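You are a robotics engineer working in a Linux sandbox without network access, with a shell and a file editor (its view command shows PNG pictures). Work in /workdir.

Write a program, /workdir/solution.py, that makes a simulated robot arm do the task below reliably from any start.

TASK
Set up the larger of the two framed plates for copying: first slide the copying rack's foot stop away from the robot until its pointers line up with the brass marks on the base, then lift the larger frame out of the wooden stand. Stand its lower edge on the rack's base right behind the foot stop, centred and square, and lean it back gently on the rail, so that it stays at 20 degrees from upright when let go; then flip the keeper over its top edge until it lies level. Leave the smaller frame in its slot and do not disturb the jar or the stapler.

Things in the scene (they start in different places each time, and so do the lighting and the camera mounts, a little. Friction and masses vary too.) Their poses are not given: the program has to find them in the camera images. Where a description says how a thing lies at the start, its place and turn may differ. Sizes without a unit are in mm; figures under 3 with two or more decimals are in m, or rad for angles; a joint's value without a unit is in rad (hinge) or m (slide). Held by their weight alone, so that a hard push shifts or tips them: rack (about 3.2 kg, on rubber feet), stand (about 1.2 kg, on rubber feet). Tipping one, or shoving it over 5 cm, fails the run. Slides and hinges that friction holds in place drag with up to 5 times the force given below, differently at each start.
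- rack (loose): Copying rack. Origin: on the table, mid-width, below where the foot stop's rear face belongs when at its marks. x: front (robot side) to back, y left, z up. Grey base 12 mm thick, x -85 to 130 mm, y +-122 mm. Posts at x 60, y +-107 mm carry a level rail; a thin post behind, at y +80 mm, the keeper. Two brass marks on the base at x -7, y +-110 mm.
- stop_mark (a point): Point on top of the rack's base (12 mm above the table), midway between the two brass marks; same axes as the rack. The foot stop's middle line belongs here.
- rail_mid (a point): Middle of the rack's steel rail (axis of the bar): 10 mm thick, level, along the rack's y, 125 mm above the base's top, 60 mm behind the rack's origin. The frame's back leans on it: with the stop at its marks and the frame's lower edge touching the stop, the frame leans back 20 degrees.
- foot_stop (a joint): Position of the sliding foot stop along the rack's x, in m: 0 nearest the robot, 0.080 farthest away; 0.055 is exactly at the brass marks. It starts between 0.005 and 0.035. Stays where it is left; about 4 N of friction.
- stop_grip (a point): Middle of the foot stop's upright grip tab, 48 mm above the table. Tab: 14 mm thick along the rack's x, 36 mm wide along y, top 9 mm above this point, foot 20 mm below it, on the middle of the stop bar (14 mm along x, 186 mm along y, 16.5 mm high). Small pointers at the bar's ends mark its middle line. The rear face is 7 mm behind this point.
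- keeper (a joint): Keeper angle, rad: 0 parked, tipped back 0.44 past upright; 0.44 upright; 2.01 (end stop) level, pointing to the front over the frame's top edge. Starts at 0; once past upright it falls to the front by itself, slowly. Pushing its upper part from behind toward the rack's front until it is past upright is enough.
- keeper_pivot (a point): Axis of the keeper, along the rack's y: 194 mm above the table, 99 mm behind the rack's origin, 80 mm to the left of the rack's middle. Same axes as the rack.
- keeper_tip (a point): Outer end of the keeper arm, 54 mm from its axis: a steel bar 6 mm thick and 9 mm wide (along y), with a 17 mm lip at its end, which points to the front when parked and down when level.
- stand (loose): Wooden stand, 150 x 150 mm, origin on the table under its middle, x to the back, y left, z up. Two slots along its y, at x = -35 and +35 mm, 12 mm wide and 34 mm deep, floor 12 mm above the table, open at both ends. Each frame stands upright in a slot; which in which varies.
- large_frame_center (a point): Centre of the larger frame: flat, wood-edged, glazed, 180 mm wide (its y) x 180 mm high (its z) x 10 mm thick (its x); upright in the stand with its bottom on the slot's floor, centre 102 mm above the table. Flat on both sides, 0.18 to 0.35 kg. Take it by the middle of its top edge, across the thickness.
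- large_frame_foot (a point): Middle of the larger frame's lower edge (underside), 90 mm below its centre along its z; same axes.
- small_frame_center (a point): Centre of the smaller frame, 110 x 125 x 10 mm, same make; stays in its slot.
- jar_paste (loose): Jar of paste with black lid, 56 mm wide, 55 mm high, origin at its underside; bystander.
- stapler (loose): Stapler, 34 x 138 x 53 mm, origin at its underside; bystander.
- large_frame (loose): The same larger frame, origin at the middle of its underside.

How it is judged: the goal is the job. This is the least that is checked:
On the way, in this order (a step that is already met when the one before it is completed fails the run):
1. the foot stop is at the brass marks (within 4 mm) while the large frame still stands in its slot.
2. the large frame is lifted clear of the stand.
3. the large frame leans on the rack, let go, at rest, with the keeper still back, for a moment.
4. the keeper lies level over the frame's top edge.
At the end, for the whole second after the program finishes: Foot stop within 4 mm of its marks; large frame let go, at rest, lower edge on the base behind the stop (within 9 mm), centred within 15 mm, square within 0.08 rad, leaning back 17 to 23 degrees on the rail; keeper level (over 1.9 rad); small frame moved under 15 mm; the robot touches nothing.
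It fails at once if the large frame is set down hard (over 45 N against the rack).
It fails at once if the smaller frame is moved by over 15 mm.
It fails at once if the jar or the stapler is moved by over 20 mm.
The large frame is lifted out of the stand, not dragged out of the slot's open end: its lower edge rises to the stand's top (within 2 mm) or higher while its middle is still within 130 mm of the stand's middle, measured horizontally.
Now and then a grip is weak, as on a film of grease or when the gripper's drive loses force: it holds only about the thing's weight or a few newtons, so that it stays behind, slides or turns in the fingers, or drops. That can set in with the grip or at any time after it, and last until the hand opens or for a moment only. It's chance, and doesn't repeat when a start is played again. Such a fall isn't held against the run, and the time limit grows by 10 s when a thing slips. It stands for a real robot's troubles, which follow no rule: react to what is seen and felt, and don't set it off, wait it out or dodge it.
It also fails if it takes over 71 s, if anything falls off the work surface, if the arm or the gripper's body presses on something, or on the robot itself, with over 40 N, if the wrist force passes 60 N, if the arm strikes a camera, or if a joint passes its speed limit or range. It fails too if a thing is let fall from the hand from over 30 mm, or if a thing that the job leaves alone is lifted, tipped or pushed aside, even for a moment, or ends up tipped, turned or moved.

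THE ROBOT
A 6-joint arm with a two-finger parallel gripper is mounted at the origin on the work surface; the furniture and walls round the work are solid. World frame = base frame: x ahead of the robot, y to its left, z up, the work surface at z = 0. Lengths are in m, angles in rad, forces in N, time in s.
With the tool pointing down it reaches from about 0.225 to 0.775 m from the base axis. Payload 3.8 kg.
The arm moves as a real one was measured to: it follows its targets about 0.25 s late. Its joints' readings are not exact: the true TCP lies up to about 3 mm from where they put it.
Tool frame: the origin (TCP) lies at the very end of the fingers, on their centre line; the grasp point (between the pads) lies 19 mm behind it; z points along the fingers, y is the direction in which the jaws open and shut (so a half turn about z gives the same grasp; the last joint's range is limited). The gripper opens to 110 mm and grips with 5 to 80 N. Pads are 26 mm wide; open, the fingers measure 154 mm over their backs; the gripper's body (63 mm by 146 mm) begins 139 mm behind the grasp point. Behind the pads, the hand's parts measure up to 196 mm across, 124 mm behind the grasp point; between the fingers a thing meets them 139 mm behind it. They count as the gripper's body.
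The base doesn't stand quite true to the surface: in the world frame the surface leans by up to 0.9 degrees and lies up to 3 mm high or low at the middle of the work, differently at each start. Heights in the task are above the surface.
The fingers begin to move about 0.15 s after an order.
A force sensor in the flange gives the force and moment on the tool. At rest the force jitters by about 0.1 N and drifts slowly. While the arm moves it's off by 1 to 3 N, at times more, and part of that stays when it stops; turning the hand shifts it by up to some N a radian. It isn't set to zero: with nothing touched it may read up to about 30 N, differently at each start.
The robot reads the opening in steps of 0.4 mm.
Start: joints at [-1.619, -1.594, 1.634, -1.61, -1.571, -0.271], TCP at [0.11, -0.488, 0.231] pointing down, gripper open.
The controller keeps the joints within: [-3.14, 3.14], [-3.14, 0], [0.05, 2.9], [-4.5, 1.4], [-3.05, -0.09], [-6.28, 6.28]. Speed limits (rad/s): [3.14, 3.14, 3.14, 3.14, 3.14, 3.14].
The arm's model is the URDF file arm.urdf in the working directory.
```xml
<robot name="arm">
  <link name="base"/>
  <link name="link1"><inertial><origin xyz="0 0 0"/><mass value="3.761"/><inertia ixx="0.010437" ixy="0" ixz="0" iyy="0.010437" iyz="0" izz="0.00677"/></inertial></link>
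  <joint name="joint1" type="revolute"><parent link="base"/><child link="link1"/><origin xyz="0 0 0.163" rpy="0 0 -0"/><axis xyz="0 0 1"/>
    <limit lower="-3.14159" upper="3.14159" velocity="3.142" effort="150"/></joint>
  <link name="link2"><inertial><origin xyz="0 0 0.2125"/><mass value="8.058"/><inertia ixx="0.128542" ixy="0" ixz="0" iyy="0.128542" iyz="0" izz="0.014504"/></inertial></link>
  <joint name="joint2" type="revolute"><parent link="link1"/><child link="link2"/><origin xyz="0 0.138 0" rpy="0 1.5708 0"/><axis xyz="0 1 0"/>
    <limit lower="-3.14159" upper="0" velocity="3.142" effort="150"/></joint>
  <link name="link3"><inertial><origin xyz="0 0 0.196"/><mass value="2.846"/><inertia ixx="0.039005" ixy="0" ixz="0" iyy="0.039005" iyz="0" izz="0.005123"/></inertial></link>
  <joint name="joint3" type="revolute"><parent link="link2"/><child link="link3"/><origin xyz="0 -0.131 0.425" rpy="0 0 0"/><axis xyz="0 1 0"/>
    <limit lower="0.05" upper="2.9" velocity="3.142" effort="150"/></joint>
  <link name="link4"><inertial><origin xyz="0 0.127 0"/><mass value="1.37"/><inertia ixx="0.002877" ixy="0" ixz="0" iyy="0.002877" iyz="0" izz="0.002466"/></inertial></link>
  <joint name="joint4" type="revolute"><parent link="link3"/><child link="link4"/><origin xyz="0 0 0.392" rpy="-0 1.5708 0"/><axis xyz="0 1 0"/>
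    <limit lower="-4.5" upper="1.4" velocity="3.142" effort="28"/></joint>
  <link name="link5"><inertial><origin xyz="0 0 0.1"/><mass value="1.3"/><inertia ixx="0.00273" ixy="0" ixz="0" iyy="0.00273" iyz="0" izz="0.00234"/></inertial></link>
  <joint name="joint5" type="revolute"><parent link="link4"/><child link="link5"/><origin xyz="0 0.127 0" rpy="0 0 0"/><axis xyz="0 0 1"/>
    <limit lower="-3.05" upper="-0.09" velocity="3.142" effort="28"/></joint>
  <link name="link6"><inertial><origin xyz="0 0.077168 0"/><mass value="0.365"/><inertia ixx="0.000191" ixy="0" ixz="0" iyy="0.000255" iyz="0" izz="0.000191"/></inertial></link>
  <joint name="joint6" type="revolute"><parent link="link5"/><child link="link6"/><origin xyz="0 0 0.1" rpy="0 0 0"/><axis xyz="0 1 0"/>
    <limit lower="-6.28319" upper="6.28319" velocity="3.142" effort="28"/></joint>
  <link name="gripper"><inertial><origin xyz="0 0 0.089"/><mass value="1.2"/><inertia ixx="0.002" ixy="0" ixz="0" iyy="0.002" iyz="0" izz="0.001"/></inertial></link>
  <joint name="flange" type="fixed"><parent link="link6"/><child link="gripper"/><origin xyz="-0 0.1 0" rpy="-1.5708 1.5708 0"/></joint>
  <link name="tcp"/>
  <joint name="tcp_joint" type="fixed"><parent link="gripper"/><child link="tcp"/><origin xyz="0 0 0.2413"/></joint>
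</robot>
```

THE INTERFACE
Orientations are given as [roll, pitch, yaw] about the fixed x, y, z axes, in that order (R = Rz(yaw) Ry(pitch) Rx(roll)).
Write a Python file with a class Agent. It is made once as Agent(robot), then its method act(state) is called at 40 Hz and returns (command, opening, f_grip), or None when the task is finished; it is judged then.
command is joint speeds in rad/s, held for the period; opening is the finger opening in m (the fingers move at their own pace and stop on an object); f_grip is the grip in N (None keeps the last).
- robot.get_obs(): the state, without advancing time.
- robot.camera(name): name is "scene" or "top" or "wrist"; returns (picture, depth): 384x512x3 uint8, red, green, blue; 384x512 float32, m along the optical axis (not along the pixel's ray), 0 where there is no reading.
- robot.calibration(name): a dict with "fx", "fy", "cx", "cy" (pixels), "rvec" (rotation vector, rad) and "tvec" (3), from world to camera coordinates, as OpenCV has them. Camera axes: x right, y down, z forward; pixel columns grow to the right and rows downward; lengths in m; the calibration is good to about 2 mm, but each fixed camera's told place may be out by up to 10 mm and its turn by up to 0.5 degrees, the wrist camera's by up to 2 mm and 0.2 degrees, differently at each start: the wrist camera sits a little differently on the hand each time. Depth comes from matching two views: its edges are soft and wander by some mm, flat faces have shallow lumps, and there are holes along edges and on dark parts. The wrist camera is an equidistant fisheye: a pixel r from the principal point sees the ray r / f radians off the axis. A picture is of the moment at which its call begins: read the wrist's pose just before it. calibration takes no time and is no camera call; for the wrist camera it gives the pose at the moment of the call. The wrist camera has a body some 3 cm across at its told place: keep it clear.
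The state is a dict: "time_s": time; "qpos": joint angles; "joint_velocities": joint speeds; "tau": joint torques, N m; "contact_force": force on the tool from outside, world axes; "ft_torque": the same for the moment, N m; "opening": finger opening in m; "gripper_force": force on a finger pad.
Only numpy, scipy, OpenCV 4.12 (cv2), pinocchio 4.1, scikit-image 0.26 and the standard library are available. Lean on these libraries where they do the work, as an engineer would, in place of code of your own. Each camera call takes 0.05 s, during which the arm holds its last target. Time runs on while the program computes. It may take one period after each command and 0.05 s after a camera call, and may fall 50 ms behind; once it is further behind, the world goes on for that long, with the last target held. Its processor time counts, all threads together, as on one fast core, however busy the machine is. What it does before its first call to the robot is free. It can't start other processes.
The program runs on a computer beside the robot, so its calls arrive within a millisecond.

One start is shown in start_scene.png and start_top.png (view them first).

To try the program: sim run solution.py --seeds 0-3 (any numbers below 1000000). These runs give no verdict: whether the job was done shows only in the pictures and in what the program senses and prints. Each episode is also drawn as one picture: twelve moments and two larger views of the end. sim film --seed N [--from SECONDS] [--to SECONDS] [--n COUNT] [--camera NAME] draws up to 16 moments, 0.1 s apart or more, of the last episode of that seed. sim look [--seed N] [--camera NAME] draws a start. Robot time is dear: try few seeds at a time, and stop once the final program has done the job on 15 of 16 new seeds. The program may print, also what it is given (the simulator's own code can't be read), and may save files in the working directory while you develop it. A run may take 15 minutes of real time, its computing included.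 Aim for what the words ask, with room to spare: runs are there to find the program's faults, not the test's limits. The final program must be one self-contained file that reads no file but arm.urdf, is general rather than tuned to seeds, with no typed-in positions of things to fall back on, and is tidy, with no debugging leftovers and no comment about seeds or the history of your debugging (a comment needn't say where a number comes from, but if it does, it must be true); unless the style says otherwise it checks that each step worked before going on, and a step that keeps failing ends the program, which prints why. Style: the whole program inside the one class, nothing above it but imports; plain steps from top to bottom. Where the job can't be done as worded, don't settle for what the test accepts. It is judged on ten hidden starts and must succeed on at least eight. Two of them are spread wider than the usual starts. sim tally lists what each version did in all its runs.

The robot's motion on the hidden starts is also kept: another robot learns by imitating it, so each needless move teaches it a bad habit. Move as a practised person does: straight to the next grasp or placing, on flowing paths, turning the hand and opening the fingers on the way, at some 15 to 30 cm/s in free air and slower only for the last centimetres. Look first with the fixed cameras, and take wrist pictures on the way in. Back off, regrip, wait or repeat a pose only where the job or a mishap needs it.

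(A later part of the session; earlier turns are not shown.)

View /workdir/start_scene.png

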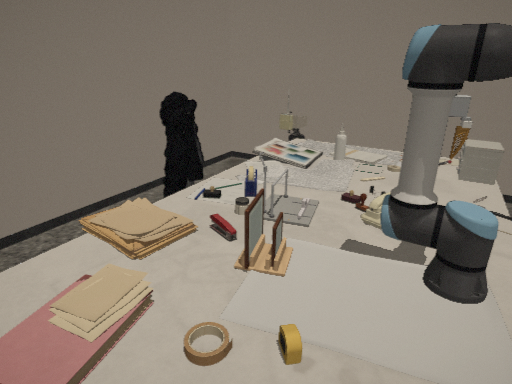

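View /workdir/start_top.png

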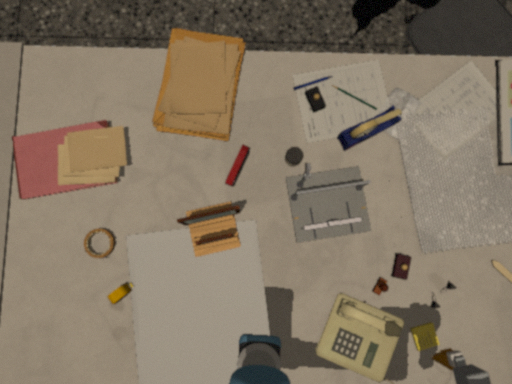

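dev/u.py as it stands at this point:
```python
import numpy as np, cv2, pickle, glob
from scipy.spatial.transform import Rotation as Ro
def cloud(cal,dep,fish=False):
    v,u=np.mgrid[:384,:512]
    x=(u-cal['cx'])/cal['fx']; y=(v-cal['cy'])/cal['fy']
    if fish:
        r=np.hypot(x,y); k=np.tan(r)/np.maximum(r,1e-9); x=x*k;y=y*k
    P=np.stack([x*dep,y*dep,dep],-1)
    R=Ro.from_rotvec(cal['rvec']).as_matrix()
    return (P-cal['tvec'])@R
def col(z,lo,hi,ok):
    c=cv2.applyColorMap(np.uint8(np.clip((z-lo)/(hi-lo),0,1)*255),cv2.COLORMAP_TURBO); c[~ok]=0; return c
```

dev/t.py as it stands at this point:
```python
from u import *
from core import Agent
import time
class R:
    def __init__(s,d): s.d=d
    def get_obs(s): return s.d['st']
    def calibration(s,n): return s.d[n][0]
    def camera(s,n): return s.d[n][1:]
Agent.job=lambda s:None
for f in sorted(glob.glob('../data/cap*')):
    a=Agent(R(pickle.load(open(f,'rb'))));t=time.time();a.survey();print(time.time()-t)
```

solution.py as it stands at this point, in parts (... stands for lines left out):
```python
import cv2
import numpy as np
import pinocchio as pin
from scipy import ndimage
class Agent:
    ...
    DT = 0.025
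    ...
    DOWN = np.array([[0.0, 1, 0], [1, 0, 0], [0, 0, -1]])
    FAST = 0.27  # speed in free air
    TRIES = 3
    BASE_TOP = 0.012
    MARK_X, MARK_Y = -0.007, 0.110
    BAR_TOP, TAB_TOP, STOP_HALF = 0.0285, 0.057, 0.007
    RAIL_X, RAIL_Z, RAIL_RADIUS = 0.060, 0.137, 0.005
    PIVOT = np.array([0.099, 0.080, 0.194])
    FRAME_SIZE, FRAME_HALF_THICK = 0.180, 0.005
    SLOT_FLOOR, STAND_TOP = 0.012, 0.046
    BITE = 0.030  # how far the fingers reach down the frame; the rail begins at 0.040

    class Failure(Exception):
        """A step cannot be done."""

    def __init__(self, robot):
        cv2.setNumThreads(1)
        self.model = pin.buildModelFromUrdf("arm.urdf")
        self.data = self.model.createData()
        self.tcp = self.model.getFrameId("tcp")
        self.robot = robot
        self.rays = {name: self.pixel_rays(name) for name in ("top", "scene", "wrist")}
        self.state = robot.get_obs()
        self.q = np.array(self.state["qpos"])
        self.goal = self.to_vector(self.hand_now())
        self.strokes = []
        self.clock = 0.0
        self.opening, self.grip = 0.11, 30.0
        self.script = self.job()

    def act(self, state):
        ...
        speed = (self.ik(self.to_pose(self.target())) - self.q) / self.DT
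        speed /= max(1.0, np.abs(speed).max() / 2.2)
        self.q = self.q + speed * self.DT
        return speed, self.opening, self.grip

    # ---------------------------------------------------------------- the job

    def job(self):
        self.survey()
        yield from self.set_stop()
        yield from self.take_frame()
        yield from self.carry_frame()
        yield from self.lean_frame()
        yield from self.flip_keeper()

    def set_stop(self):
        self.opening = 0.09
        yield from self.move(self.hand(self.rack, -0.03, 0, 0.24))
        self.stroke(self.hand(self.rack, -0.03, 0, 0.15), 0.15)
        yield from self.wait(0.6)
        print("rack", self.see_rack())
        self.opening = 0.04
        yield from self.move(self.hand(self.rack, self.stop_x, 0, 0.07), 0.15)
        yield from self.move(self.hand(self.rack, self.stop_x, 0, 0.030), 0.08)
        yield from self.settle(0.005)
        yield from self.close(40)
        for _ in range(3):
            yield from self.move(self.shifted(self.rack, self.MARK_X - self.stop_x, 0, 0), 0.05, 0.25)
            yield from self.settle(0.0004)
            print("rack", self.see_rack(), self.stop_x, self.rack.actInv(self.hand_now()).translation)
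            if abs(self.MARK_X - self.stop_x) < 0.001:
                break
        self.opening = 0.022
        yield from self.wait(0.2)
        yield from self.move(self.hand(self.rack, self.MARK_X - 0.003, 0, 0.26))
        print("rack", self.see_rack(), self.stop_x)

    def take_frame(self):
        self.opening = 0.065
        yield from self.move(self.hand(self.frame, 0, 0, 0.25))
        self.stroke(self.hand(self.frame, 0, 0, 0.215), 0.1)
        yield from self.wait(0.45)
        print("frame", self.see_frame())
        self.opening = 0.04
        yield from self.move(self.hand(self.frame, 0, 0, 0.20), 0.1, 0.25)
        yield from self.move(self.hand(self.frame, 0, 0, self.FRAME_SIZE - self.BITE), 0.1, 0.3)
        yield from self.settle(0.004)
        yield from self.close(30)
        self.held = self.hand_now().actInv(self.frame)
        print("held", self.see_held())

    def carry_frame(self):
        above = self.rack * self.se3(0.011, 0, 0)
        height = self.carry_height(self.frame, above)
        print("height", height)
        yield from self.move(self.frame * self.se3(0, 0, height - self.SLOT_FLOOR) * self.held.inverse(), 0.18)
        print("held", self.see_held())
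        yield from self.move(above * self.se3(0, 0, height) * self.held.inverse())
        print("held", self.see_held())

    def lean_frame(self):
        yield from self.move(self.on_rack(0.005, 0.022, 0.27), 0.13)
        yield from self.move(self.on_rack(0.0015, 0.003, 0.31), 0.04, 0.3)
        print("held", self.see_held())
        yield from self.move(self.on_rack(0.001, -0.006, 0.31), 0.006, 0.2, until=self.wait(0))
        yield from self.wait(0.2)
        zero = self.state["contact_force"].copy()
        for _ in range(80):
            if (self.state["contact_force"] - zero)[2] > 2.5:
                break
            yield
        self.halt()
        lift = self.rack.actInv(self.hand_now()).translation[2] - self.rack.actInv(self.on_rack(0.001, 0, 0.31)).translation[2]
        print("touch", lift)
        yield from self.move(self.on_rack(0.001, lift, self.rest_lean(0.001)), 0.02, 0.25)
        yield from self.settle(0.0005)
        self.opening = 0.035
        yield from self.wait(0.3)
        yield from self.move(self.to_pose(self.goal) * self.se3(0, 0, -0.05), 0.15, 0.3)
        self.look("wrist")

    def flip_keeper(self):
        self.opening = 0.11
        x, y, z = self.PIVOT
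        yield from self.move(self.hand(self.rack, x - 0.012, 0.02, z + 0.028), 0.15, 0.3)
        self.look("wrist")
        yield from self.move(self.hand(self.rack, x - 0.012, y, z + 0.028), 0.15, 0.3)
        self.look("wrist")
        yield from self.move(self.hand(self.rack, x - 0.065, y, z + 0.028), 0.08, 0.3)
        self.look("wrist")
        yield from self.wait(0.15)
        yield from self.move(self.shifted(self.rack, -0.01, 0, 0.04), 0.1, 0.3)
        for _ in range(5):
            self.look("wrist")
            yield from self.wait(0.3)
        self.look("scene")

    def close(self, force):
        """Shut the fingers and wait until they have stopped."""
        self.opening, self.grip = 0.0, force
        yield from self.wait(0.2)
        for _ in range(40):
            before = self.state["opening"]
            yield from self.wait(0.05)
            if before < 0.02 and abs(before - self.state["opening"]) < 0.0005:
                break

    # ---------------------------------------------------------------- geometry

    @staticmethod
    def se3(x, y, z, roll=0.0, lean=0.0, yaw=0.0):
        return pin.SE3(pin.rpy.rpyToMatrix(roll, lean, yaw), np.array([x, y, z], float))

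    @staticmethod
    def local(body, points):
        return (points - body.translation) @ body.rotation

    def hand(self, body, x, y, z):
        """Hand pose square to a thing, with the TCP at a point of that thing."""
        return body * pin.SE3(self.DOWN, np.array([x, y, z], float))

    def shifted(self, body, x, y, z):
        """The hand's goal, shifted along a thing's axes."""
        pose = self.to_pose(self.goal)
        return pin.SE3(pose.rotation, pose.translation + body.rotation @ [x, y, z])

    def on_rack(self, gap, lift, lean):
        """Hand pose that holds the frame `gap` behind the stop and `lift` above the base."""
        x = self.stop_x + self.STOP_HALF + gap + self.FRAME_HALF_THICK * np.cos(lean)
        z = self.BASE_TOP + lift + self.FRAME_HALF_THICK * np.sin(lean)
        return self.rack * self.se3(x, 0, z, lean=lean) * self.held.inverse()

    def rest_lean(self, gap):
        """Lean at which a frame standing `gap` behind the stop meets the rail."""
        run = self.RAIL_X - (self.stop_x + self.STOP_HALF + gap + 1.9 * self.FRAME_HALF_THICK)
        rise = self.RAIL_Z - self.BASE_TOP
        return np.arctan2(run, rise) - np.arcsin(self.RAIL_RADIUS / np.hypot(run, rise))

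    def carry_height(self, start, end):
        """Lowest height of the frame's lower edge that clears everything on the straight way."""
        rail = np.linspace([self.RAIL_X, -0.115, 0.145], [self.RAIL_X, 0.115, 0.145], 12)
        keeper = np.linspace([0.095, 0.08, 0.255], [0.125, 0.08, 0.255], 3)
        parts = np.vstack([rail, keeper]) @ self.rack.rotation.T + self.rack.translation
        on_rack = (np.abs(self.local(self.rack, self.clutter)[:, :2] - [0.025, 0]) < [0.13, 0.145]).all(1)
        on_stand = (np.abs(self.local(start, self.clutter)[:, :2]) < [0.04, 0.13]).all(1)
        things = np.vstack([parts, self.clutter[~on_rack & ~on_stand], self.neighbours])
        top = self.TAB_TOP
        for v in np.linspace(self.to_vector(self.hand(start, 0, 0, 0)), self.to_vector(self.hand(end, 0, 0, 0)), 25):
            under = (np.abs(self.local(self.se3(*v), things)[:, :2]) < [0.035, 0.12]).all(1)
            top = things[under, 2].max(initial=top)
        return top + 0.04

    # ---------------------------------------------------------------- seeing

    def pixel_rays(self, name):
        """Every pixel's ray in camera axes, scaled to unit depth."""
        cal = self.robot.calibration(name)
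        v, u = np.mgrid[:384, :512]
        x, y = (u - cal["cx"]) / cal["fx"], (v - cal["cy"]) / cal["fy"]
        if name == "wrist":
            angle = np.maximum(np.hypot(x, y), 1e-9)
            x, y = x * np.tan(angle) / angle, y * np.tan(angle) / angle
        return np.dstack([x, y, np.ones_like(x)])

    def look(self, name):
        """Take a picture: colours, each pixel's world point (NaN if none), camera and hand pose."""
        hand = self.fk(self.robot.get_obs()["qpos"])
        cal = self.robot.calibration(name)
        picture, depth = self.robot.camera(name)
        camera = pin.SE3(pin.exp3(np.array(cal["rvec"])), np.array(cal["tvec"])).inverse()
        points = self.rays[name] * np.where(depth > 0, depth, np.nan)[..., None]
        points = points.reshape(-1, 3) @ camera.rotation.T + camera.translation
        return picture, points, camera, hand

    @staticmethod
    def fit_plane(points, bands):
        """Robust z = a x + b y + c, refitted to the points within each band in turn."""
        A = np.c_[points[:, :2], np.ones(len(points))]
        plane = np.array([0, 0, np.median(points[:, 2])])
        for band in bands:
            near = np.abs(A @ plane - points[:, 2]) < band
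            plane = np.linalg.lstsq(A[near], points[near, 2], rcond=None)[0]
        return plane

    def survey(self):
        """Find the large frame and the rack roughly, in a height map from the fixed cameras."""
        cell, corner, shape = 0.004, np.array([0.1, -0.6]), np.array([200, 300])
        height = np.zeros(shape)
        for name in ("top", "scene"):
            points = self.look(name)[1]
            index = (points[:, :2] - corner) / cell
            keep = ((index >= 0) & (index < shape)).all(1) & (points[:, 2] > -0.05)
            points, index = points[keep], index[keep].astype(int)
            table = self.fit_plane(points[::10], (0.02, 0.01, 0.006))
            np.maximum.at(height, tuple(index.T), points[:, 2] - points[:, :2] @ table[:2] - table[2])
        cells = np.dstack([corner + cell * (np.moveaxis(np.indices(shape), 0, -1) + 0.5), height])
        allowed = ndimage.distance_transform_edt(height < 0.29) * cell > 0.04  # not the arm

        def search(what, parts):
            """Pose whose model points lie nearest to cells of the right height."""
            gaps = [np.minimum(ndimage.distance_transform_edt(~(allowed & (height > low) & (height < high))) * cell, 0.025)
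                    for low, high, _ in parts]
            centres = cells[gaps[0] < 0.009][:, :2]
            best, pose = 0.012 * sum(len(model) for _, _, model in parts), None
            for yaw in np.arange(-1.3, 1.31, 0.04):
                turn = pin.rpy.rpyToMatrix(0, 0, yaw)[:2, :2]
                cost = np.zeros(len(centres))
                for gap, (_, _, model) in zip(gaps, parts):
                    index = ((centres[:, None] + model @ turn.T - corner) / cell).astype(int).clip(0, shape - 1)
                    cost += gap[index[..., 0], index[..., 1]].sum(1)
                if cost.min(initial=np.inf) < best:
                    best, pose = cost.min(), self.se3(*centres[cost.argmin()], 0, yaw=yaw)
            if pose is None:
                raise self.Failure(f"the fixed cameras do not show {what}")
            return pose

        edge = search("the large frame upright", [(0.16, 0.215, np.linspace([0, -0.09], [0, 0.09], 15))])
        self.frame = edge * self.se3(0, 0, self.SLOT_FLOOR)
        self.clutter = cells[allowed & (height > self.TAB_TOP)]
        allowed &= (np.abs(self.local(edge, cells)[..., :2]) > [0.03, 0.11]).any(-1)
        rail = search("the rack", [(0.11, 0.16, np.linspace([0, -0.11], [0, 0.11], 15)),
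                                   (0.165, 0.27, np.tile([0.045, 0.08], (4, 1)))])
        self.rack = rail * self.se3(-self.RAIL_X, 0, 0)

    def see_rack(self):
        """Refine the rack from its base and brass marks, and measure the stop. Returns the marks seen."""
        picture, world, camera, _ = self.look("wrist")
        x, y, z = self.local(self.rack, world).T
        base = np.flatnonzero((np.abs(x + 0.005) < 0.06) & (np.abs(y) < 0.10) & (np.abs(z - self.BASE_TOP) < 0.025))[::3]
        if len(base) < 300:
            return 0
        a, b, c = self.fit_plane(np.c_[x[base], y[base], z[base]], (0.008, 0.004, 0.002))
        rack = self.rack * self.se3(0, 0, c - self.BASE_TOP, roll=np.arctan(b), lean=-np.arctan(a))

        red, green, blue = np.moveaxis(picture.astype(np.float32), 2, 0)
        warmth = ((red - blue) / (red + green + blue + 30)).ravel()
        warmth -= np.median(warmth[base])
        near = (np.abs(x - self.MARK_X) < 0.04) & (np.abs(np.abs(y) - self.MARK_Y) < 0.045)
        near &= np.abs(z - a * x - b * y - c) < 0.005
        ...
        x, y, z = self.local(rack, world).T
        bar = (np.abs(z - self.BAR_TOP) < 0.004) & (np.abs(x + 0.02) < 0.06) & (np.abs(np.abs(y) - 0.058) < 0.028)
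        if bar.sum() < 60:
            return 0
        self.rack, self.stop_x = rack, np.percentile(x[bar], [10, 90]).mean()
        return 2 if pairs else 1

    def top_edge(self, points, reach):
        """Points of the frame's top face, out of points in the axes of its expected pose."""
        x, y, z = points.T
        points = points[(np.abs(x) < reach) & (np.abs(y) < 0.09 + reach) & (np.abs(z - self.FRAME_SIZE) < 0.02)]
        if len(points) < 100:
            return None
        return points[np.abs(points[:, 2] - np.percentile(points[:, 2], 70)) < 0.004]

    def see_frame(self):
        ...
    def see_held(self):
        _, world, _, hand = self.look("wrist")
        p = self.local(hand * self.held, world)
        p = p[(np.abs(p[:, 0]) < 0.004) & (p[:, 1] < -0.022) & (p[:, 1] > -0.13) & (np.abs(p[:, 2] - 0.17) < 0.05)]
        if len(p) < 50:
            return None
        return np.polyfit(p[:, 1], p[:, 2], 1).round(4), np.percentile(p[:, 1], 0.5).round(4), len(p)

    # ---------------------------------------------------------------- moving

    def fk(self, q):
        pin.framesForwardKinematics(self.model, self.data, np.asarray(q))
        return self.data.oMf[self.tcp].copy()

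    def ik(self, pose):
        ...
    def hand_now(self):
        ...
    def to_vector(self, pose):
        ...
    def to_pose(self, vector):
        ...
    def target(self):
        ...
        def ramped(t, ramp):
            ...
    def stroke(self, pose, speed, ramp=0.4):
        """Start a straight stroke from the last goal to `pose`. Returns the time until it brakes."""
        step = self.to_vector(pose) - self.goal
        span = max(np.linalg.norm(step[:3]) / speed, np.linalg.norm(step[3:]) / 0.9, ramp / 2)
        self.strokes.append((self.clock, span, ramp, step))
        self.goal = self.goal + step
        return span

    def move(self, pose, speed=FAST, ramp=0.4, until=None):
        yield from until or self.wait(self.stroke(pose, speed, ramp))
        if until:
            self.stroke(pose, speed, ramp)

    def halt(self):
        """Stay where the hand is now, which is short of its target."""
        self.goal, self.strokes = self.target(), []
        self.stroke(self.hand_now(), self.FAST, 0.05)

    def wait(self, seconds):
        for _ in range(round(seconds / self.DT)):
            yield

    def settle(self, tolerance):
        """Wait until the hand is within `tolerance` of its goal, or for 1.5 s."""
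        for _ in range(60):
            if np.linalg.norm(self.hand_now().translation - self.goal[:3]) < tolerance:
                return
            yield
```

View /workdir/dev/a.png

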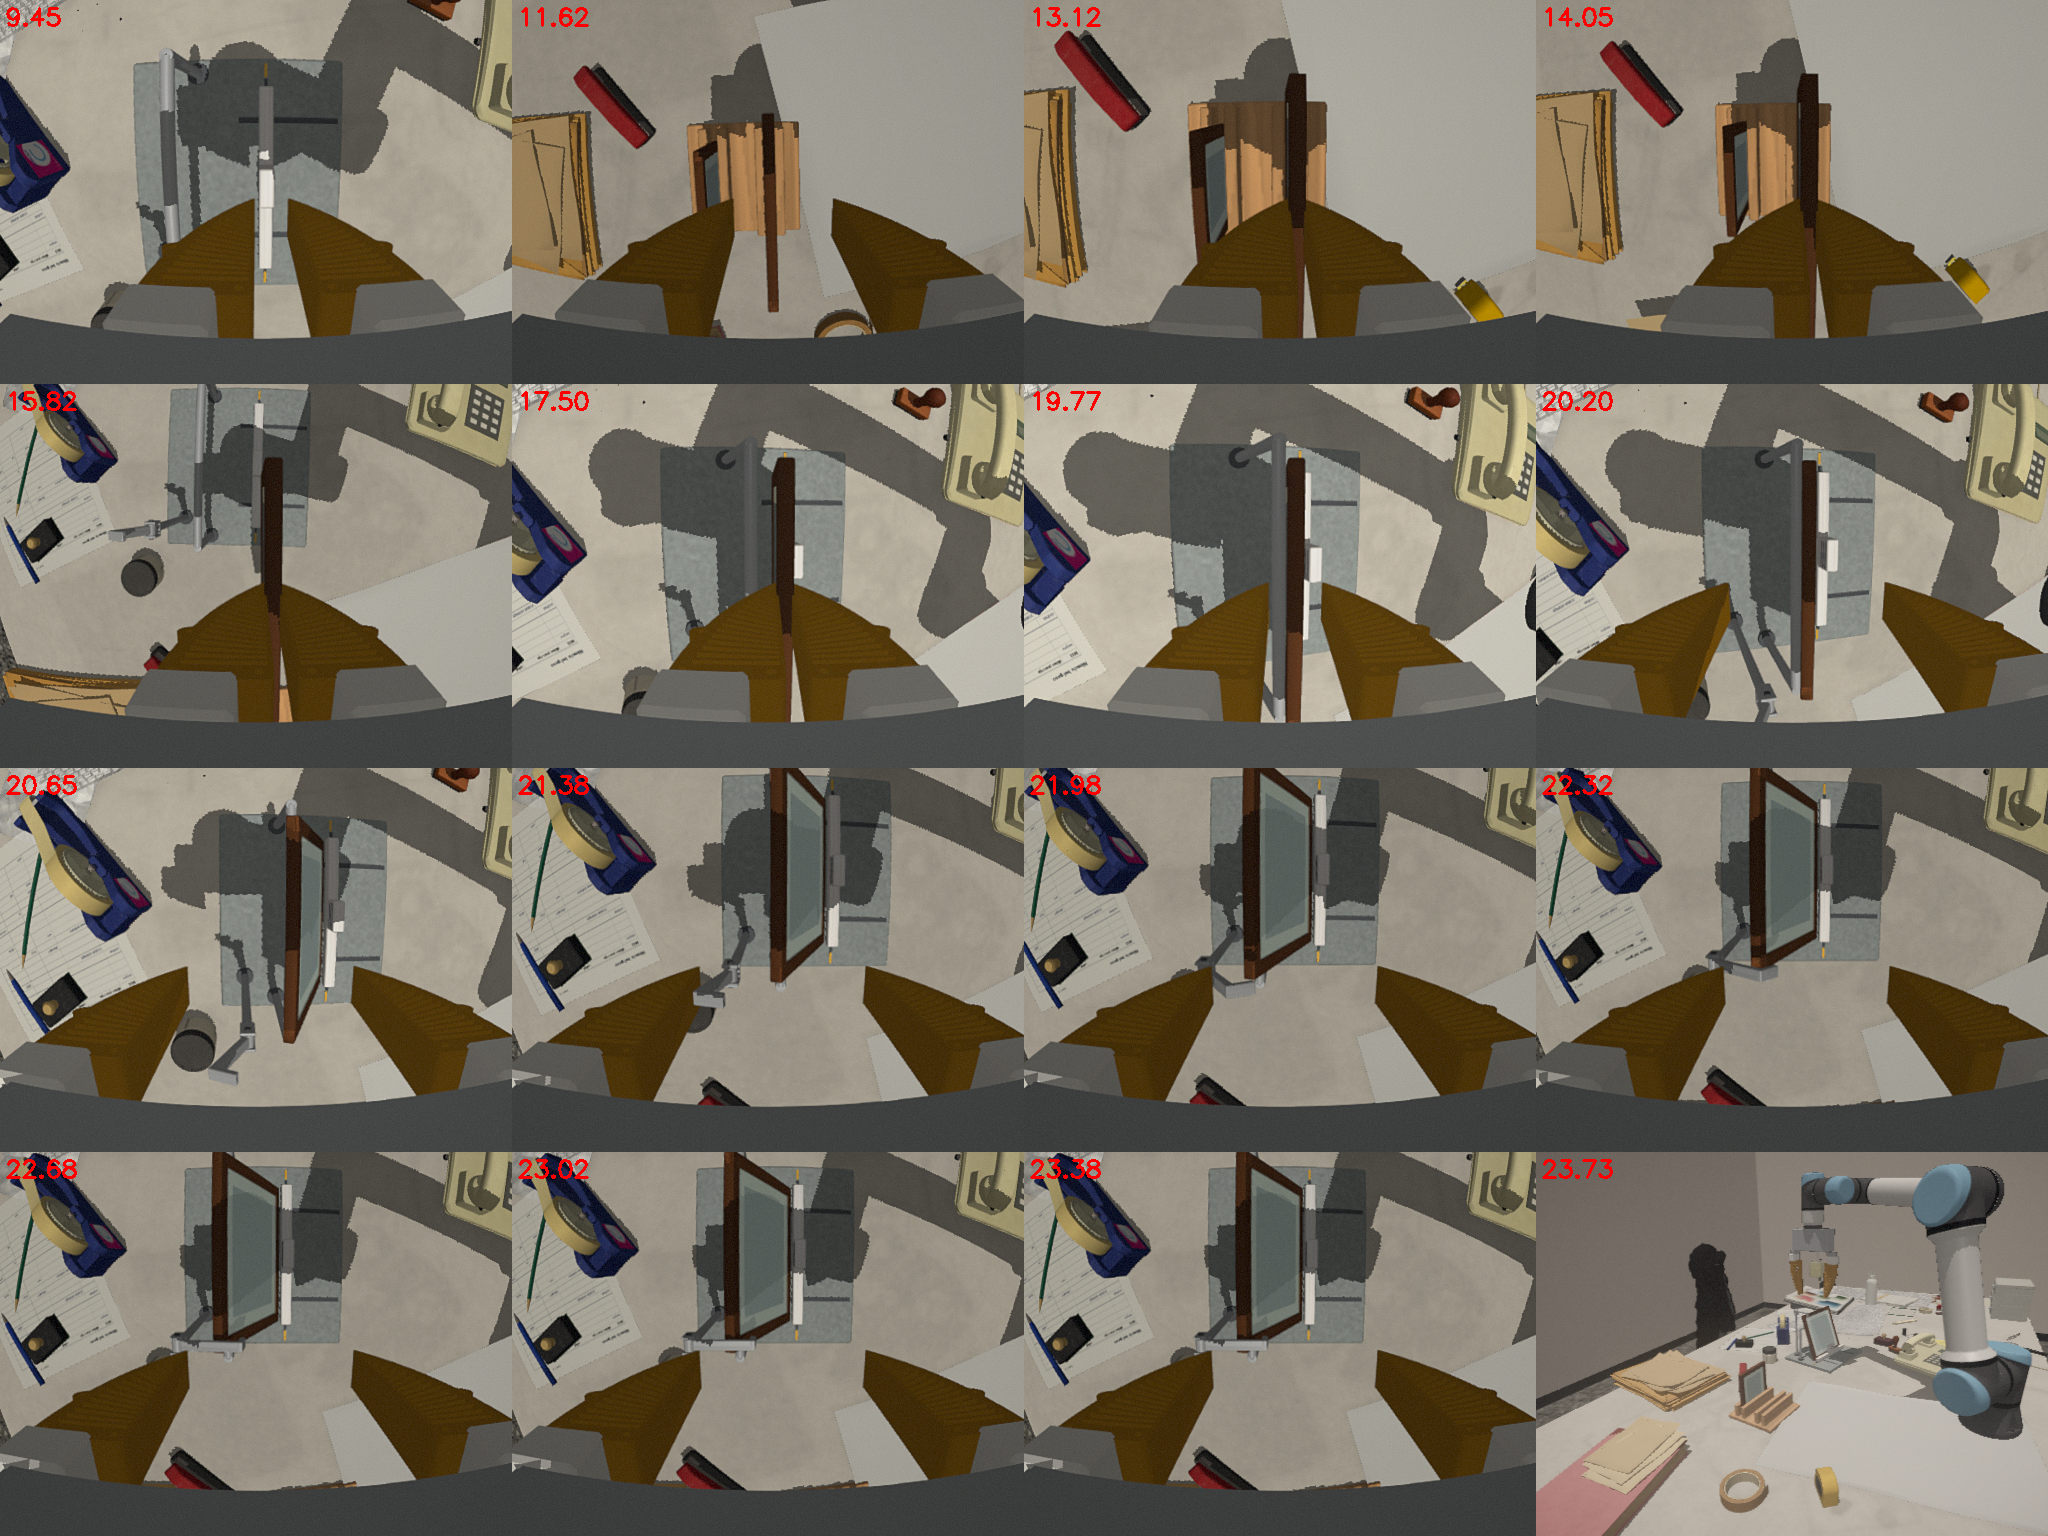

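```bash
cd /workdir; cat > dev/edit1.py <<'E'
s=open('/workdir/solution.py').read()
def between(a,b,new):
    global s
    i=s.index(a); j=s.index(b,i) if b else len(s)
    s=s[:i]+new+s[j:]
s=s.replace('''        """A step cannot be done."""
''','''        """A step cannot be done; the program ends."""

    class Mishap(Exception):
        """The frame is not where it should be and has to be taken again."""
''')
s=s.replace('''        self.script = self.job()
''','''        self.held = None  # the frame in the hand's axes, while it is held
        self.script = self.job()
''')
between('    def job(self):','    # ---------------------------------------------------------------- geometry','''    def job(self):
        self.survey()
        yield from self.set_stop()
        for _ in range(self.TRIES):
            try:
                yield from self.take_frame()
                yield from self.lift_frame()
                yield from self.carry_frame()
                yield from self.lean_frame()
                yield from self.check_frame()
                break
            except self.Mishap as what:
                print(f"Mishap: {what}")
                yield from self.find_frame_again()
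        else:
            raise self.Failure("the frame could not be set on the rack")
        yield from self.flip_keeper()

    def set_stop(self):
        """Grip the stop's tab, slide it to the marks, let go and rise."""
        self.opening = 0.09
        yield from self.move(self.hand(self.rack, -0.03, 0, 0.24))
        self.stroke(self.hand(self.rack, -0.03, 0, 0.15), 0.15)
        yield from self.wait(0.45)
        yield from self.watch(lambda: self.see_rack() == 2, "the rack's brass marks")
        self.opening = 0.04
        yield from self.move(self.hand(self.rack, self.stop_x, 0, 0.08), 0.15)

        for _ in range(self.TRIES):
            yield from self.move(self.hand(self.rack, self.stop_x, 0, 0.030), 0.1)
            yield from self.settle(0.003)
            if (yield from self.close(40)):
                yield from self.slide_stop()
            yield from self.watch(self.see_rack, "the stop and a brass mark")
            print("stop", self.stop_x)
            self.opening = max(0.022, self.state["opening"])  # any wider brings a finger near the rail
            yield from self.wait(0.15)
            if abs(self.stop_x - self.MARK_X) < 0.002:
                break
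            print(f"Mishap: the stop is {1000 * (self.stop_x - self.MARK_X):.1f} mm off its marks")
            yield from self.wait(0.2)
        else:
            raise self.Failure("the foot stop does not come to its marks")

        yield from self.move(self.hand(self.rack, self.MARK_X - 0.003, 0, 0.26))
        if self.see_rack() and abs(self.stop_x - self.MARK_X) > 0.004:
            raise self.Failure("the foot stop did not stay at its marks")
        print("stop", self.stop_x)

    def slide_stop(self):
        """Slide the gripped stop. A picture on the way shows how far it trails the hand."""
        def forced_open():
            return self.state["opening"] > 2 * self.STOP_HALF + 0.004

        zero = self.force()
        span = self.stroke(self.hand(self.rack, self.MARK_X, 0, 0.030), 0.05, 0.25)
        if (yield from self.wait(span, until=forced_open)):
            return
        hand_x = self.rack.actInv(self.hand_now()).translation[0]
        if self.see_rack():
            sag = (zero - self.force())[0] / self.ARM_STIFFNESS
            trail = np.clip(hand_x - self.stop_x + sag, -0.004, 0.006)
            print("trail", trail, sag)
            self.stroke(self.hand(self.rack, self.MARK_X + trail, 0, 0.030), 0.05, 0.2)
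        yield from self.wait(0.75, until=forced_open)

    def take_frame(self):
        """Grip the middle of the frame's top edge, measuring it on the way in."""
        self.opening = 0.065
        yield from self.move(self.hand(self.frame, 0, 0, 0.25))
        self.stroke(self.hand(self.frame, 0, 0, 0.215), 0.1)
        yield from self.wait(0.4)
        yield from self.watch(lambda: self.see_frame(self.frame), "the large frame's top edge")
        self.opening = 0.04
        yield from self.move(self.hand(self.frame, 0, 0, 0.20), 0.1, 0.25)
        yield from self.move(self.hand(self.frame, 0, 0, self.FRAME_SIZE - self.BITE), 0.1, 0.3)
        yield from self.settle(0.003)
        if not (yield from self.close(22)):
            raise self.Mishap("the fingers did not close on the frame")
        self.held = self.hand_now().actInv(self.frame)
        self.edge = self.see_held_edge()
        print("edge", self.edge)
        if self.edge is not None:
            self.held = self.held * self.se3(np.clip(self.edge[0], -0.003, 0.003), 0, 0)

    def lift_frame(self):
        """Lift the frame straight up. If it slips at once, set it back for a fresh grip."""
        self.route, height = self.plan_route()
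        print("route", len(self.route), height)
        start = self.to_pose(self.goal)
        span = self.stroke(self.shifted(self.rack, 0, 0, height - self.rack.actInv(self.frame).translation[2]), 0.15)
        yield from self.wait(0.55)
        if self.slipped():
            self.halt()
            yield from self.wait(0.4)
            self.slipped()
            rise = self.frame.actInv(self.hand_now() * self.held).translation[2]
            if rise > 0.002:
                yield from self.touch_down(self.shifted(self.frame, 0, 0, -rise - 0.002), 0.02)
            raise self.Mishap("the frame slid in the fingers as it was lifted")
        yield from self.wait(span - 0.55)
        if span > 0.9:
            self.slipped()

    def carry_frame(self):
        """Carry the frame over the rack and lower it, leaning, to just above its place."""
        for place in self.route:
            yield from self.move(place * self.held.inverse())
        if self.slipped():
            yield from self.move(self.route[-1] * self.held.inverse(), 0.1)
        yield from self.move(self.on_rack(0.005, 0.022, 0.26), 0.15)
        yield from self.wait(0.2)
        self.slipped()

    def lean_frame(self):
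        """Feel the lower edge onto the base and the back onto the rail, let go and withdraw."""
        gap, lean = 0.001, 0.30
        if not (yield from self.touch_down(self.on_rack(gap, 0.003, lean), 0.03, 0.1)):
            if not (yield from self.touch_down(self.on_rack(gap, -0.006, lean), 0.008, 0.4)):
                print("The base was not felt under the frame")
        lift = (self.rack.actInv(self.hand_now()).translation - self.rack.actInv(self.on_rack(gap, 0, lean)).translation)[2]
        print("lift", lift)
        if lift > 0.012:
            raise self.Failure("the frame meets something above the rack's base")

        self.stroke(self.on_rack(gap, lift, self.rest_lean(gap) + 0.02), 0.014, 0.2)
        yield from self.wait(0.3)
        zero = self.force()
        print("rail", (yield from self.wait(0.9, until=lambda: (zero - self.force())[0] > 2.0)), self.to_vector(self.hand_now())[4])

        self.held, self.opening = None, 0.035
        yield from self.wait(0.2)
        yield from self.move(self.to_pose(self.goal) * self.se3(0, 0, -0.05, roll=-0.1), 0.15, 0.3)

    def check_frame(self):
        """On the way to the keeper, make sure that the frame stands as it should."""
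        self.opening = 0.11
        x, y, z = self.PIVOT
        yield from self.move(self.hand(self.rack, x - 0.012, 0.02, z + 0.028), 0.15, 0.3)
        yield from self.move(self.hand(self.rack, x - 0.012, y, z + 0.028), 0.13, 0.3)
        if not self.see_leaning_frame():
            raise self.Mishap("the frame is not seen leaning on the rack")
        pose = self.rack.actInv(self.frame)
        _, lean, yaw = pin.rpy.matrixToRpy(pose.rotation)
        x, y, z = pose.translation - [self.stop_x + self.STOP_HALF + self.FRAME_HALF_THICK, 0, self.BASE_TOP]
        report = f"gap {1000 * x:.1f} mm, {1000 * y:.1f} mm off centre, {1000 * z:.1f} mm up, lean {np.degrees(lean):.1f} deg, skew {yaw:.3f} rad"
        if abs(x) > 0.007 or abs(y) > 0.011 or abs(z) > 0.008 or abs(np.degrees(lean) - 20) > 2.7 or abs(yaw) > 0.06:
            raise self.Mishap(f"the frame stands badly: {report}")
        print(f"Frame set: {report}")

    def find_frame_again(self):
        """Let go, and look for the frame at the place nearer to where it left the hand."""
        self.held, self.opening = None, max(0.035, self.opening)
        self.halt()
        yield from self.wait(0.3)
        here = self.hand_now().translation
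        at_rack = np.linalg.norm((here - self.rack.translation)[:2]) < np.linalg.norm((here - self.slot.translation)[:2])
        if here[2] < self.rack.translation[2] + 0.21:
            yield from self.move(self.to_pose(self.goal) * self.se3(0, 0, -0.05), 0.15, 0.3)
        if at_rack:
            self.opening = 0.11
            yield from self.move(self.hand(self.rack, 0.03, 0.02, 0.26))
            yield from self.settle(0.01)
            yield from self.watch(self.see_leaning_frame, "the frame standing where it can be taken again")
        else:
            self.frame = self.slot

    def flip_keeper(self):
        """With the open hand round the keeper, draw it past upright with the rear finger."""
        x, y, z = self.PIVOT
        for attempt in range(self.TRIES):
            if attempt:
                yield from self.move(self.hand(self.rack, x - 0.012, y, z + 0.08), 0.15)
                yield from self.move(self.hand(self.rack, x - 0.012, y, z + 0.028), 0.1)
                yield from self.settle(0.005)
            yield from self.move(self.hand(self.rack, x - 0.067, y, z + 0.028), 0.08, 0.3)
            yield from self.wait(0.1)
            yield from self.move(self.hand(self.rack, x - 0.075, y, z + 0.08), 0.12, 0.3)
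            for _ in range(12):
                yield from self.wait(0.25)
                if self.see_keeper() > 1.93:
                    print("Keeper level: done")
                    return
        raise self.Failure("the keeper does not come level")

    # ---------------------------------------------------------------- feeling

    def force(self):
        return self.state["contact_force"] @ self.rack.rotation

    def close(self, force):
        """Shut the fingers until they stop. Returns whether there is something between them."""
        self.opening, self.grip = 0.0, force
        yield from self.wait(0.2)
        for _ in range(20):
            before = self.state["opening"]
            yield from self.wait(0.05)
            if before < 0.02 and abs(before - self.state["opening"]) < 0.0005:
                break
        return 0.005 < self.state["opening"] < 0.018

    def touch_down(self, pose, speed, extra=0.3):
        """Move toward `pose` until the held frame is felt to stand. Returns whether it was."""
        recent = [self.force()[2]] * 12

        def stands():
            recent.append(self.force()[2])
            return recent[-1] - np.median(recent[-24:]) > 2.5

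        return (yield from self.wait(self.stroke(pose, speed, 0.25) + extra, until=stands))

    def slipped(self):
        """Look at the held frame. If it has moved in the fingers, note where to and grip harder."""
        edge = self.see_held_edge()
        print("edge", edge)
        if edge is None or self.edge is None:
            return False
        _, end, height, slope = edge - self.edge
        if abs(end) < 0.005 and abs(height) < 0.003 and abs(slope) < 0.06:
            return False
        seen = self.se3(0, -0.055, self.FRAME_SIZE)
        self.held = self.held * seen * self.se3(0, end, height, roll=np.arctan(slope)) * seen.inverse()
        self.grip = 60
        print(f"The frame moved in the fingers: {-1000 * height:.0f} mm down, {1000 * end:.0f} mm along, {slope:.2f} rad")
        return True

''')
between('    def carry_height','    # ---------------------------------------------------------------- seeing','''    def plan_route(self):
        """The frame's way to above its place: poses to pass, and the lowest height that clears everything."""
        start = self.rack.actInv(self.frame)
        if abs(start.translation[1]) < 0.1 and abs(start.translation[0]) < 0.1:  # already on the rack
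            return [self.rack * self.se3(0.011, 0, 0.1)], 0.1
        clutter = self.local(self.rack, self.clutter)
        on_rack = (np.abs(clutter[:, :2] - [0.025, 0]) < [0.13, 0.145]).all(1)
        on_frame = (np.abs(self.local(start, clutter)[:, :2]) < [0.04, 0.13]).all(1)
        rail = np.linspace([self.RAIL_X, -0.115, 0.145], [self.RAIL_X, 0.115, 0.145], 12)
        keeper = np.linspace([0.095, 0.08, 0.255], [0.125, 0.08, 0.255], 3)
        things = np.vstack([clutter[~on_rack & ~on_frame], rail, keeper])

        first = np.r_[start.translation[:2], pin.rpy.matrixToRpy(start.rotation)[2]]
        last = np.array([0.011, 0, 0])
        corner = np.array([-0.01, 0.8 * first[1], 0.5 * first[2]])
        for stops in ([first, last], [first, corner, last]):
            top = self.TAB_TOP
            for x, y, yaw in np.vstack([np.linspace(a, b, 20) for a, b in zip(stops, stops[1:])]):
                under = (np.abs(self.local(self.se3(x, y, 0, yaw=yaw), things)[:, :2]) < [0.04, 0.12]).all(1)
                top = things[under, 2].max(initial=top)
            if top < 0.2:  # otherwise go round the keeper
                break
        return [self.rack * self.se3(x, y, top + 0.04, yaw=yaw) for x, y, yaw in stops[1:]], top + 0.04

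''')
s=s.replace('''        self.frame = edge * self.se3(0, 0, self.SLOT_FLOOR)
''','''        self.frame = self.slot = edge * self.se3(0, 0, self.SLOT_FLOOR)
''')
between('    def top_edge','    # ---------------------------------------------------------------- moving','''    def see_things(self):
        """World points from the wrist camera, without the hand's own."""
        _, world, _, hand = self.look("wrist")
        x, y, z = self.local(hand, world).T
        fingers = (z < 0.008) & (np.abs(y) > self.state["opening"] / 2 - 0.006) & (np.abs(x) < 0.025)
        return world[(z > -0.09) & ~fingers]

    def see_frame(self, guess, world=None):
        """Refine a guess of the standing frame from its top edge. Returns whether all of it was seen."""
        points = self.local(guess, self.see_things() if world is None else world)
        x, y, z = points.T
        edge = points[(np.abs(x) < 0.04) & (np.abs(y) < 0.13) & (np.abs(z - self.FRAME_SIZE) < 0.02)]
        if len(edge) < 100:
            return False
        edge = edge[np.abs(edge[:, 2] - np.percentile(edge[:, 2], 70)) < 0.004]
        dx, dy, x, y = cv2.fitLine(edge[:, :2] * 1000, cv2.DIST_HUBER, 0, 0.01, 0.001).ravel().astype(float)
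        line = self.se3(x / 1000, y / 1000, np.median(edge[:, 2]), yaw=-np.arctan(dx / dy))
        edge = self.local(line, edge)
        right, left = np.percentile(edge[np.abs(edge[:, 0]) < 0.008, 1], [0.3, 99.7])
        print("len", left - right, line.translation)
        if abs(left - right - self.FRAME_SIZE) > 0.015:
            return False
        self.frame = guess * line * self.se3(0, (left + right) / 2, -self.FRAME_SIZE)
        return True

    def see_leaning_frame(self):
        """Find the frame on the rack from its front face and top edge. Returns whether it was found."""
        world = self.see_things()
        x, y, z = self.local(self.rack, world).T
        face = (z > 0.07) & (z < 0.165) & (np.abs(y) < 0.075) & (np.abs(x - 0.01) < 0.07)
        face &= np.hypot(x - self.RAIL_X, z - self.RAIL_Z) > 0.008
        if face.sum() < 400:
            return False
        nominal = np.tan(np.radians(20))
        slope, skew, foot = self.fit_plane(np.c_[z - self.BASE_TOP, y, x - nominal * (z - self.BASE_TOP)][face], (0.03, 0.01, 0.004, 0.002))
        guess = self.se3(foot, 0, self.BASE_TOP, lean=np.arctan(slope + nominal), yaw=-np.arctan(skew))
        print("face", face.sum(), foot, np.degrees(np.arctan(slope + nominal)), skew)
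        guess = self.rack * guess * self.se3(self.FRAME_HALF_THICK, 0, 0)
        return self.see_frame(guess, world[np.abs(self.local(guess, world)[:, 0]) < 0.012])

    def see_held_edge(self):
        """The held frame's top edge on the camera's side, against where it is thought to be.

        Returns its offset across, the place of its end, its height and its slope, or None.
        """
        _, world, _, hand = self.look("wrist")
        x, y, z = self.local(hand * self.held, world).T
        beside = np.abs(self.local(hand, world)[:, 0]) > 0.022
        edge = beside & (np.abs(x) < 0.008) & (y < 0) & (y > -0.13) & (np.abs(z - 0.17) < 0.055)
        core = edge & (np.abs(x) < 0.003)
        if core.sum() < 200:
            return None
        for band in (0.008, 0.003, None):
            slope, height = np.polyfit(y[core] + 0.055, z[core], 1)
            off = np.abs(z - height - slope * (y + 0.055))
            core &= off < (band or 0.003)
            if core.sum() < 100:
                return None
        return np.array([np.percentile(x[edge & (off < 0.002)], [5, 95]).mean(), np.percentile(y[core], 0.5), height, slope])

    def see_keeper(self):
        """The keeper's angle, once it points to the front (0 before)."""
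        x, y, z = (self.local(self.rack, self.see_things()) - self.PIVOT).T
        arm = (np.abs(y) < 0.006) & (x < -0.01) & (z > -0.005) & (np.abs(np.hypot(x, z) - 0.04) < 0.012)
        if arm.sum() < 20:
            return 0.0
        print("keeper", arm.sum(), 0.44 + np.median(np.arctan2(-x[arm], z[arm] - 0.003)))
        return 0.44 + np.median(np.arctan2(-x[arm], z[arm] - 0.003))

    def watch(self, see, what):
        """Take pictures, while the hand goes on, until `see` succeeds."""
        for _ in range(6):
            if see():
                return
            yield from self.wait(0.15)
        raise self.Failure(f"the wrist camera does not show {what}")

''')
between('    def move(self','    def halt','''    def move(self, pose, speed=FAST, ramp=0.4):
        yield from self.wait(self.stroke(pose, speed, ramp))

''')
between('    def wait(self','    def settle','''    def wait(self, seconds, until=None):
        """Let the strokes run. Halts and returns True if `until` comes true."""
        for _ in range(round(seconds / self.DT)):
            yield
            if self.held is not None and self.state["opening"] < 0.003:
                raise self.Mishap("the frame has slipped out of the fingers")
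            if until and until():
                self.halt()
                return True
        return False

''')
s=s.replace('''    TRIES = 3
''','''    TRIES = 3
    ARM_STIFFNESS = 14000.0  # N/m at the TCP
''')
s=s.replace('''        if self.see_rack() and abs(self.stop_x - self.MARK_X) > 0.004:
            raise self.Failure("the foot stop did not stay at its marks")
''','''        if self.see_rack() and abs(self.stop_x - self.MARK_X) > 0.004:
            raise self.Failure("the foot stop did not stay at its marks")
        # The rack and the stand are on the same surface, whose lean is now known.
        yaw = pin.rpy.matrixToRpy(self.rack.actInv(self.slot).rotation)[2]
        x, y, _ = self.rack.actInv(self.slot).translation
        self.frame = self.slot = self.rack * self.se3(x, y, self.SLOT_FLOOR, yaw=yaw)
''')
open('/workdir/solution.py','w').write(s)
E
python3 dev/edit1.py; cd dev; cat > t3.py <<'E'
import sys; sys.path.insert(0,'..')
from u import *
from solution import Agent
import time, pinocchio as pin
np.set_printoptions(precision=4,suppress=True)
c0=pickle.load(open(sorted(glob.glob('../data/cap*'))[0],'rb'))
class R:
    p=None
    def get_obs(s): return s.p[1] if s.p else c0['st']
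    def calibration(s,n): return s.p[2] if s.p else c0[n][0]
    def camera(s,n): return s.p[3:5]
def load(a,r,p):
    r.p=p;a.state=p[1];a.stop_x=p[6]
    for k,v in p[5].items(): setattr(a,k,pin.SE3(v))
if __name__=='__main__':
 for f in sorted(glob.glob('../data/run*')):
    d=pickle.load(open(f,'rb'));r=R();a=Agent(r)
    for p in d['pics'][2:]:
        if p[0]!='wrist' or 'held' not in p[5]: continue
        load(a,r,p);t=time.time();print('---',round(p[1]['time_s'],2))
        if p[1]['opening']<.015: print(a.see_held_edge())
        else:
            if a.see_leaning_frame(): q=a.rack.actInv(a.frame);print(q.translation,pin.rpy.matrixToRpy(q.rotation))
            print(round(time.time()-t,3),a.see_keeper())
E
OMP_NUM_THREADS=1 python3 t3.py
cat > reach.py <<'E'
from t3 import *
a=Agent(R())
a.stop_x=-.007;a.held=a.hand(pin.SE3.Identity(),0,0,.15).inverse()
for yaw in (0,.4,-.4):
  for r in (.58,.62,.64,.66,.68,.70):
    a.rack=a.se3(r,0,0,yaw=yaw);o=[]
    for P in (a.on_rack(0,0,.36),a.on_rack(0,0,.36)*a.se3(0,0,-.05,roll=-.1),a.hand(a.rack,.087,.08,.274)):
        a.q=np.array([-.2,-1.2,1.3,-1.6,-1.57,1.3])
        q0=a.to_vector(a.fk(a.q));q1=a.to_vector(P)
        for v in np.linspace(q0,q1,50): a.q=a.ik(a.to_pose(v))
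        o+=[a.q[2],np.linalg.norm(a.fk(a.q).translation-P.translation),q1[4]]
    print(yaw,r,np.array(o))
E
python3 reach.py
```

```text
--- 13.12
[-0.0004 -0.0879  0.1799  0.0009]
--- 14.05
[-0.0006 -0.0874  0.1798 -0.0002]
--- 15.82
[-0.0006 -0.0874  0.1798 -0.0005]
--- 17.5
[-0.0006 -0.0879  0.1797 -0.0006]
--- 19.77
face 540 0.04773208510654876 4.454049902630518 0.009283201663957644
len 0.16403401813169405 [-0.0002 -0.0146  0.1709]
0.025 0.0
--- 20.2
face 498 0.04524078171145565 6.758534491983421 -0.00842504689153413
len 0.1741415832910121 [-0.0046 -0.0083  0.1712]
[ 0.0447 -0.0007  0.0032] [-0.0012  0.118  -0.0017]
0.022 0.0
--- 20.65
face 2504 0.0026444568319829455 19.15427372683709 -0.0013901647866739557
len 0.1746036335608846 [-0.0014 -0.0044  0.1815]
[ 0.0065 -0.0006  0.0122] [-0.0013  0.3343 -0.0024]
0.025 0.0
--- 21.38
face 4338 0.0027831987209142243 19.343573607643393 0.0011890339544167743
len 0.1611617507709448 [-0.0024  0.0055  0.1818]
0.023 0.0
--- 21.98
face 5811 0.0027524604843901434 19.412386786180065 -0.00036456379059221933
len 0.16355208442468017 [-0.0034  0.0061  0.1819]
keeper 159 0.9365125742642867
0.025 0.9365125742642867
--- 22.32
face 5295 0.0035133281424451737 19.0632467526763 0.0006146002268116782
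len 0.16782203716237953 [-0.0031 -0.001   0.1816]
[0.0058 0.0005 0.0129] [0.0004 0.3327 0.0006]
keeper 277 1.327650774376062
0.024 1.327650774376062
--- 22.68
face 5070 0.003360788351331177 19.104737734934897 0.00024519692343214546
len 0.16626895766928962 [-0.0028 -0.0045  0.1819]
[ 0.0061 -0.0031  0.013 ] [0.0006 0.3334 0.0015]
keeper 285 1.931236204828457
0.023 1.931236204828457
--- 23.02
face 5024 0.003987413551603041 18.925291626482863 -0.0010739009499825735
len 0.1734373462186551 [-0.003  -0.0053  0.1816]
[0.0064 0.0003 0.0129] [-0.0002  0.3303  0.0004]
keeper 264 2.042003261417855
0.025 2.042003261417855
--- 23.38
face 5015 0.003935072718098569 18.925047615486548 0.0025430631831815653
len 0.17297181349284207 [-0.0029 -0.005   0.1817]
[0.0065 0.0001 0.0129] [ 0.0007  0.3303 -0.0005]
keeper 253 2.039504069513074
0.023 2.039504069513074
--- 14.63
[-0.0002 -0.0885  0.1806  0.0008]
--- 15.16
[-0.0003 -0.0884  0.1805  0.0038]
--- 17.23
[-0.0001 -0.0884  0.1805 -0.0003]
--- 18.41
[-0.0002 -0.0885  0.1805  0.0018]
--- 20.61
face 553 0.04463134573141081 5.6191779557452035 0.046956706774017115
len 0.1610168944931133 [-0.0003 -0.0154  0.1726]
0.018 0.0
--- 21.03
face 510 0.04355494104867952 7.340797642003032 -0.0023780168479438854
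len 0.17582282202601857 [-0.0051 -0.0093  0.1725]
[ 0.0426 -0.0006  0.0045] [-0.0006  0.1281 -0.0023]
0.018 0.0
--- 21.48
face 2502 0.0013740057143231345 19.378045630840784 0.0003251769747033848
len 0.17524346183726724 [-0.0017 -0.0047  0.1826]
[0.0053 0.     0.0134] [0.0005 0.3382 0.0011]
0.018 0.0
--- 22.18
face 4103 0.003052512544553129 19.0304248862625 0.004119258679405111
len 0.16137612484067076 [-0.0023  0.006   0.1821]
0.018 0.0
--- 22.78
face 5627 0.003209893518975854 19.054989548592435 0.004507141433859215
len 0.1646826015702773 [-0.003   0.0047  0.1821]
keeper 126 0.91391769401556
0.018 0.91391769401556
--- 23.13
face 5170 0.003767669937163437 18.773383298821823 0.005935697901618691
len 0.16691619125239937 [-0.0028  0.      0.1819]
[0.0064 0.001  0.0131] [0.0026 0.3276 0.0021]
keeper 274 1.259803418798143
0.018 1.259803418798143
--- 23.48
face 4953 0.0045244052937667536 18.45573553896328 0.007498402046568462
len 0.16919393059876833 [-0.0025 -0.0045  0.1817]
[ 0.0074 -0.0008  0.0128] [ 0.0018  0.3221 -0.0017]
keeper 242 1.851096515673508
0.018 1.851096515673508
--- 23.83
face 5006 0.003956677424404001 18.726814694795493 0.004150128749140995
len 0.17267807477785754 [-0.0028 -0.0059  0.1818]
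[0.0066 0.0003 0.0131] [ 0.001   0.3268 -0.0009]
keeper 259 2.0323316877003426
0.02 2.0323316877003426
--- 24.18
face 4976 0.004161694754285957 18.612628852429705 0.004995365792866268
len 0.17273359582279751 [-0.0027 -0.0061  0.1818]
[0.0069 0.0003 0.013 ] [0.002  0.3248 0.0012]
keeper 283 2.032825431467774
0.02 2.032825431467774
0 0.58 [ 0.8885  0.      0.36    0.8411  0.      0.26    0.9931  0.     -0.    ]
0 0.62 [ 0.6524  0.      0.36    0.5983  0.      0.26    0.8138  0.     -0.    ]
0 0.64 [ 0.4944  0.      0.36    0.428   0.      0.26    0.7064  0.     -0.    ]
0 0.66 [ 0.2525  0.      0.36    0.0936  0.      0.26    0.579   0.     -0.    ]
0 0.68 [-0.6732  0.0576  0.36    0.4935  0.0416  0.26    0.4134  0.     -0.    ]
0 0.7 [ 0.3549  0.0442  0.36    0.7383  0.0898  0.26    0.0791  0.     -0.    ]
0.4 0.58 [ 0.9557  0.      0.36    0.9027  0.      0.26    1.1214  0.     -0.    ]
0.4 0.62 [ 0.7413  0.      0.36    0.6824  0.      0.26    0.9691  0.     -0.    ]
0.4 0.64 [ 0.6068  0.      0.36    0.5395  0.      0.26    0.8822  0.     -0.    ]
0.4 0.66 [ 0.4329  0.      0.36    0.3414  0.      0.26    0.7852  0.     -0.    ]
0.4 0.68 [ 0.0849  0.      0.36    0.4782  0.029   0.26    0.6737  0.     -0.    ]
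0.4 0.7 [-0.5824  0.0519  0.36    0.4454  0.0439  0.26    0.5392  0.     -0.    ]
-0.4 0.58 [0.9413 0.     0.36   0.8912 0.     0.26   0.9046 0.     0.    ]
-0.4 0.62 [0.724  0.     0.36   0.6683 0.     0.26   0.7007 0.     0.    ]
-0.4 0.64 [0.5864 0.     0.36   0.5223 0.     0.26   0.5713 0.     0.    ]
-0.4 0.66 [0.4048 0.     0.36   0.3146 0.     0.26   0.4017 0.     0.    ]
-0.4 0.68 [ 0.0665  0.002   0.36    0.0663  0.0081  0.26   -0.0356  0.0005  0.    ]
-0.4 0.7 [-1.1876  0.1594  0.36   -1.1956  0.1667  0.26    0.0098  0.0174  0.    ]
```

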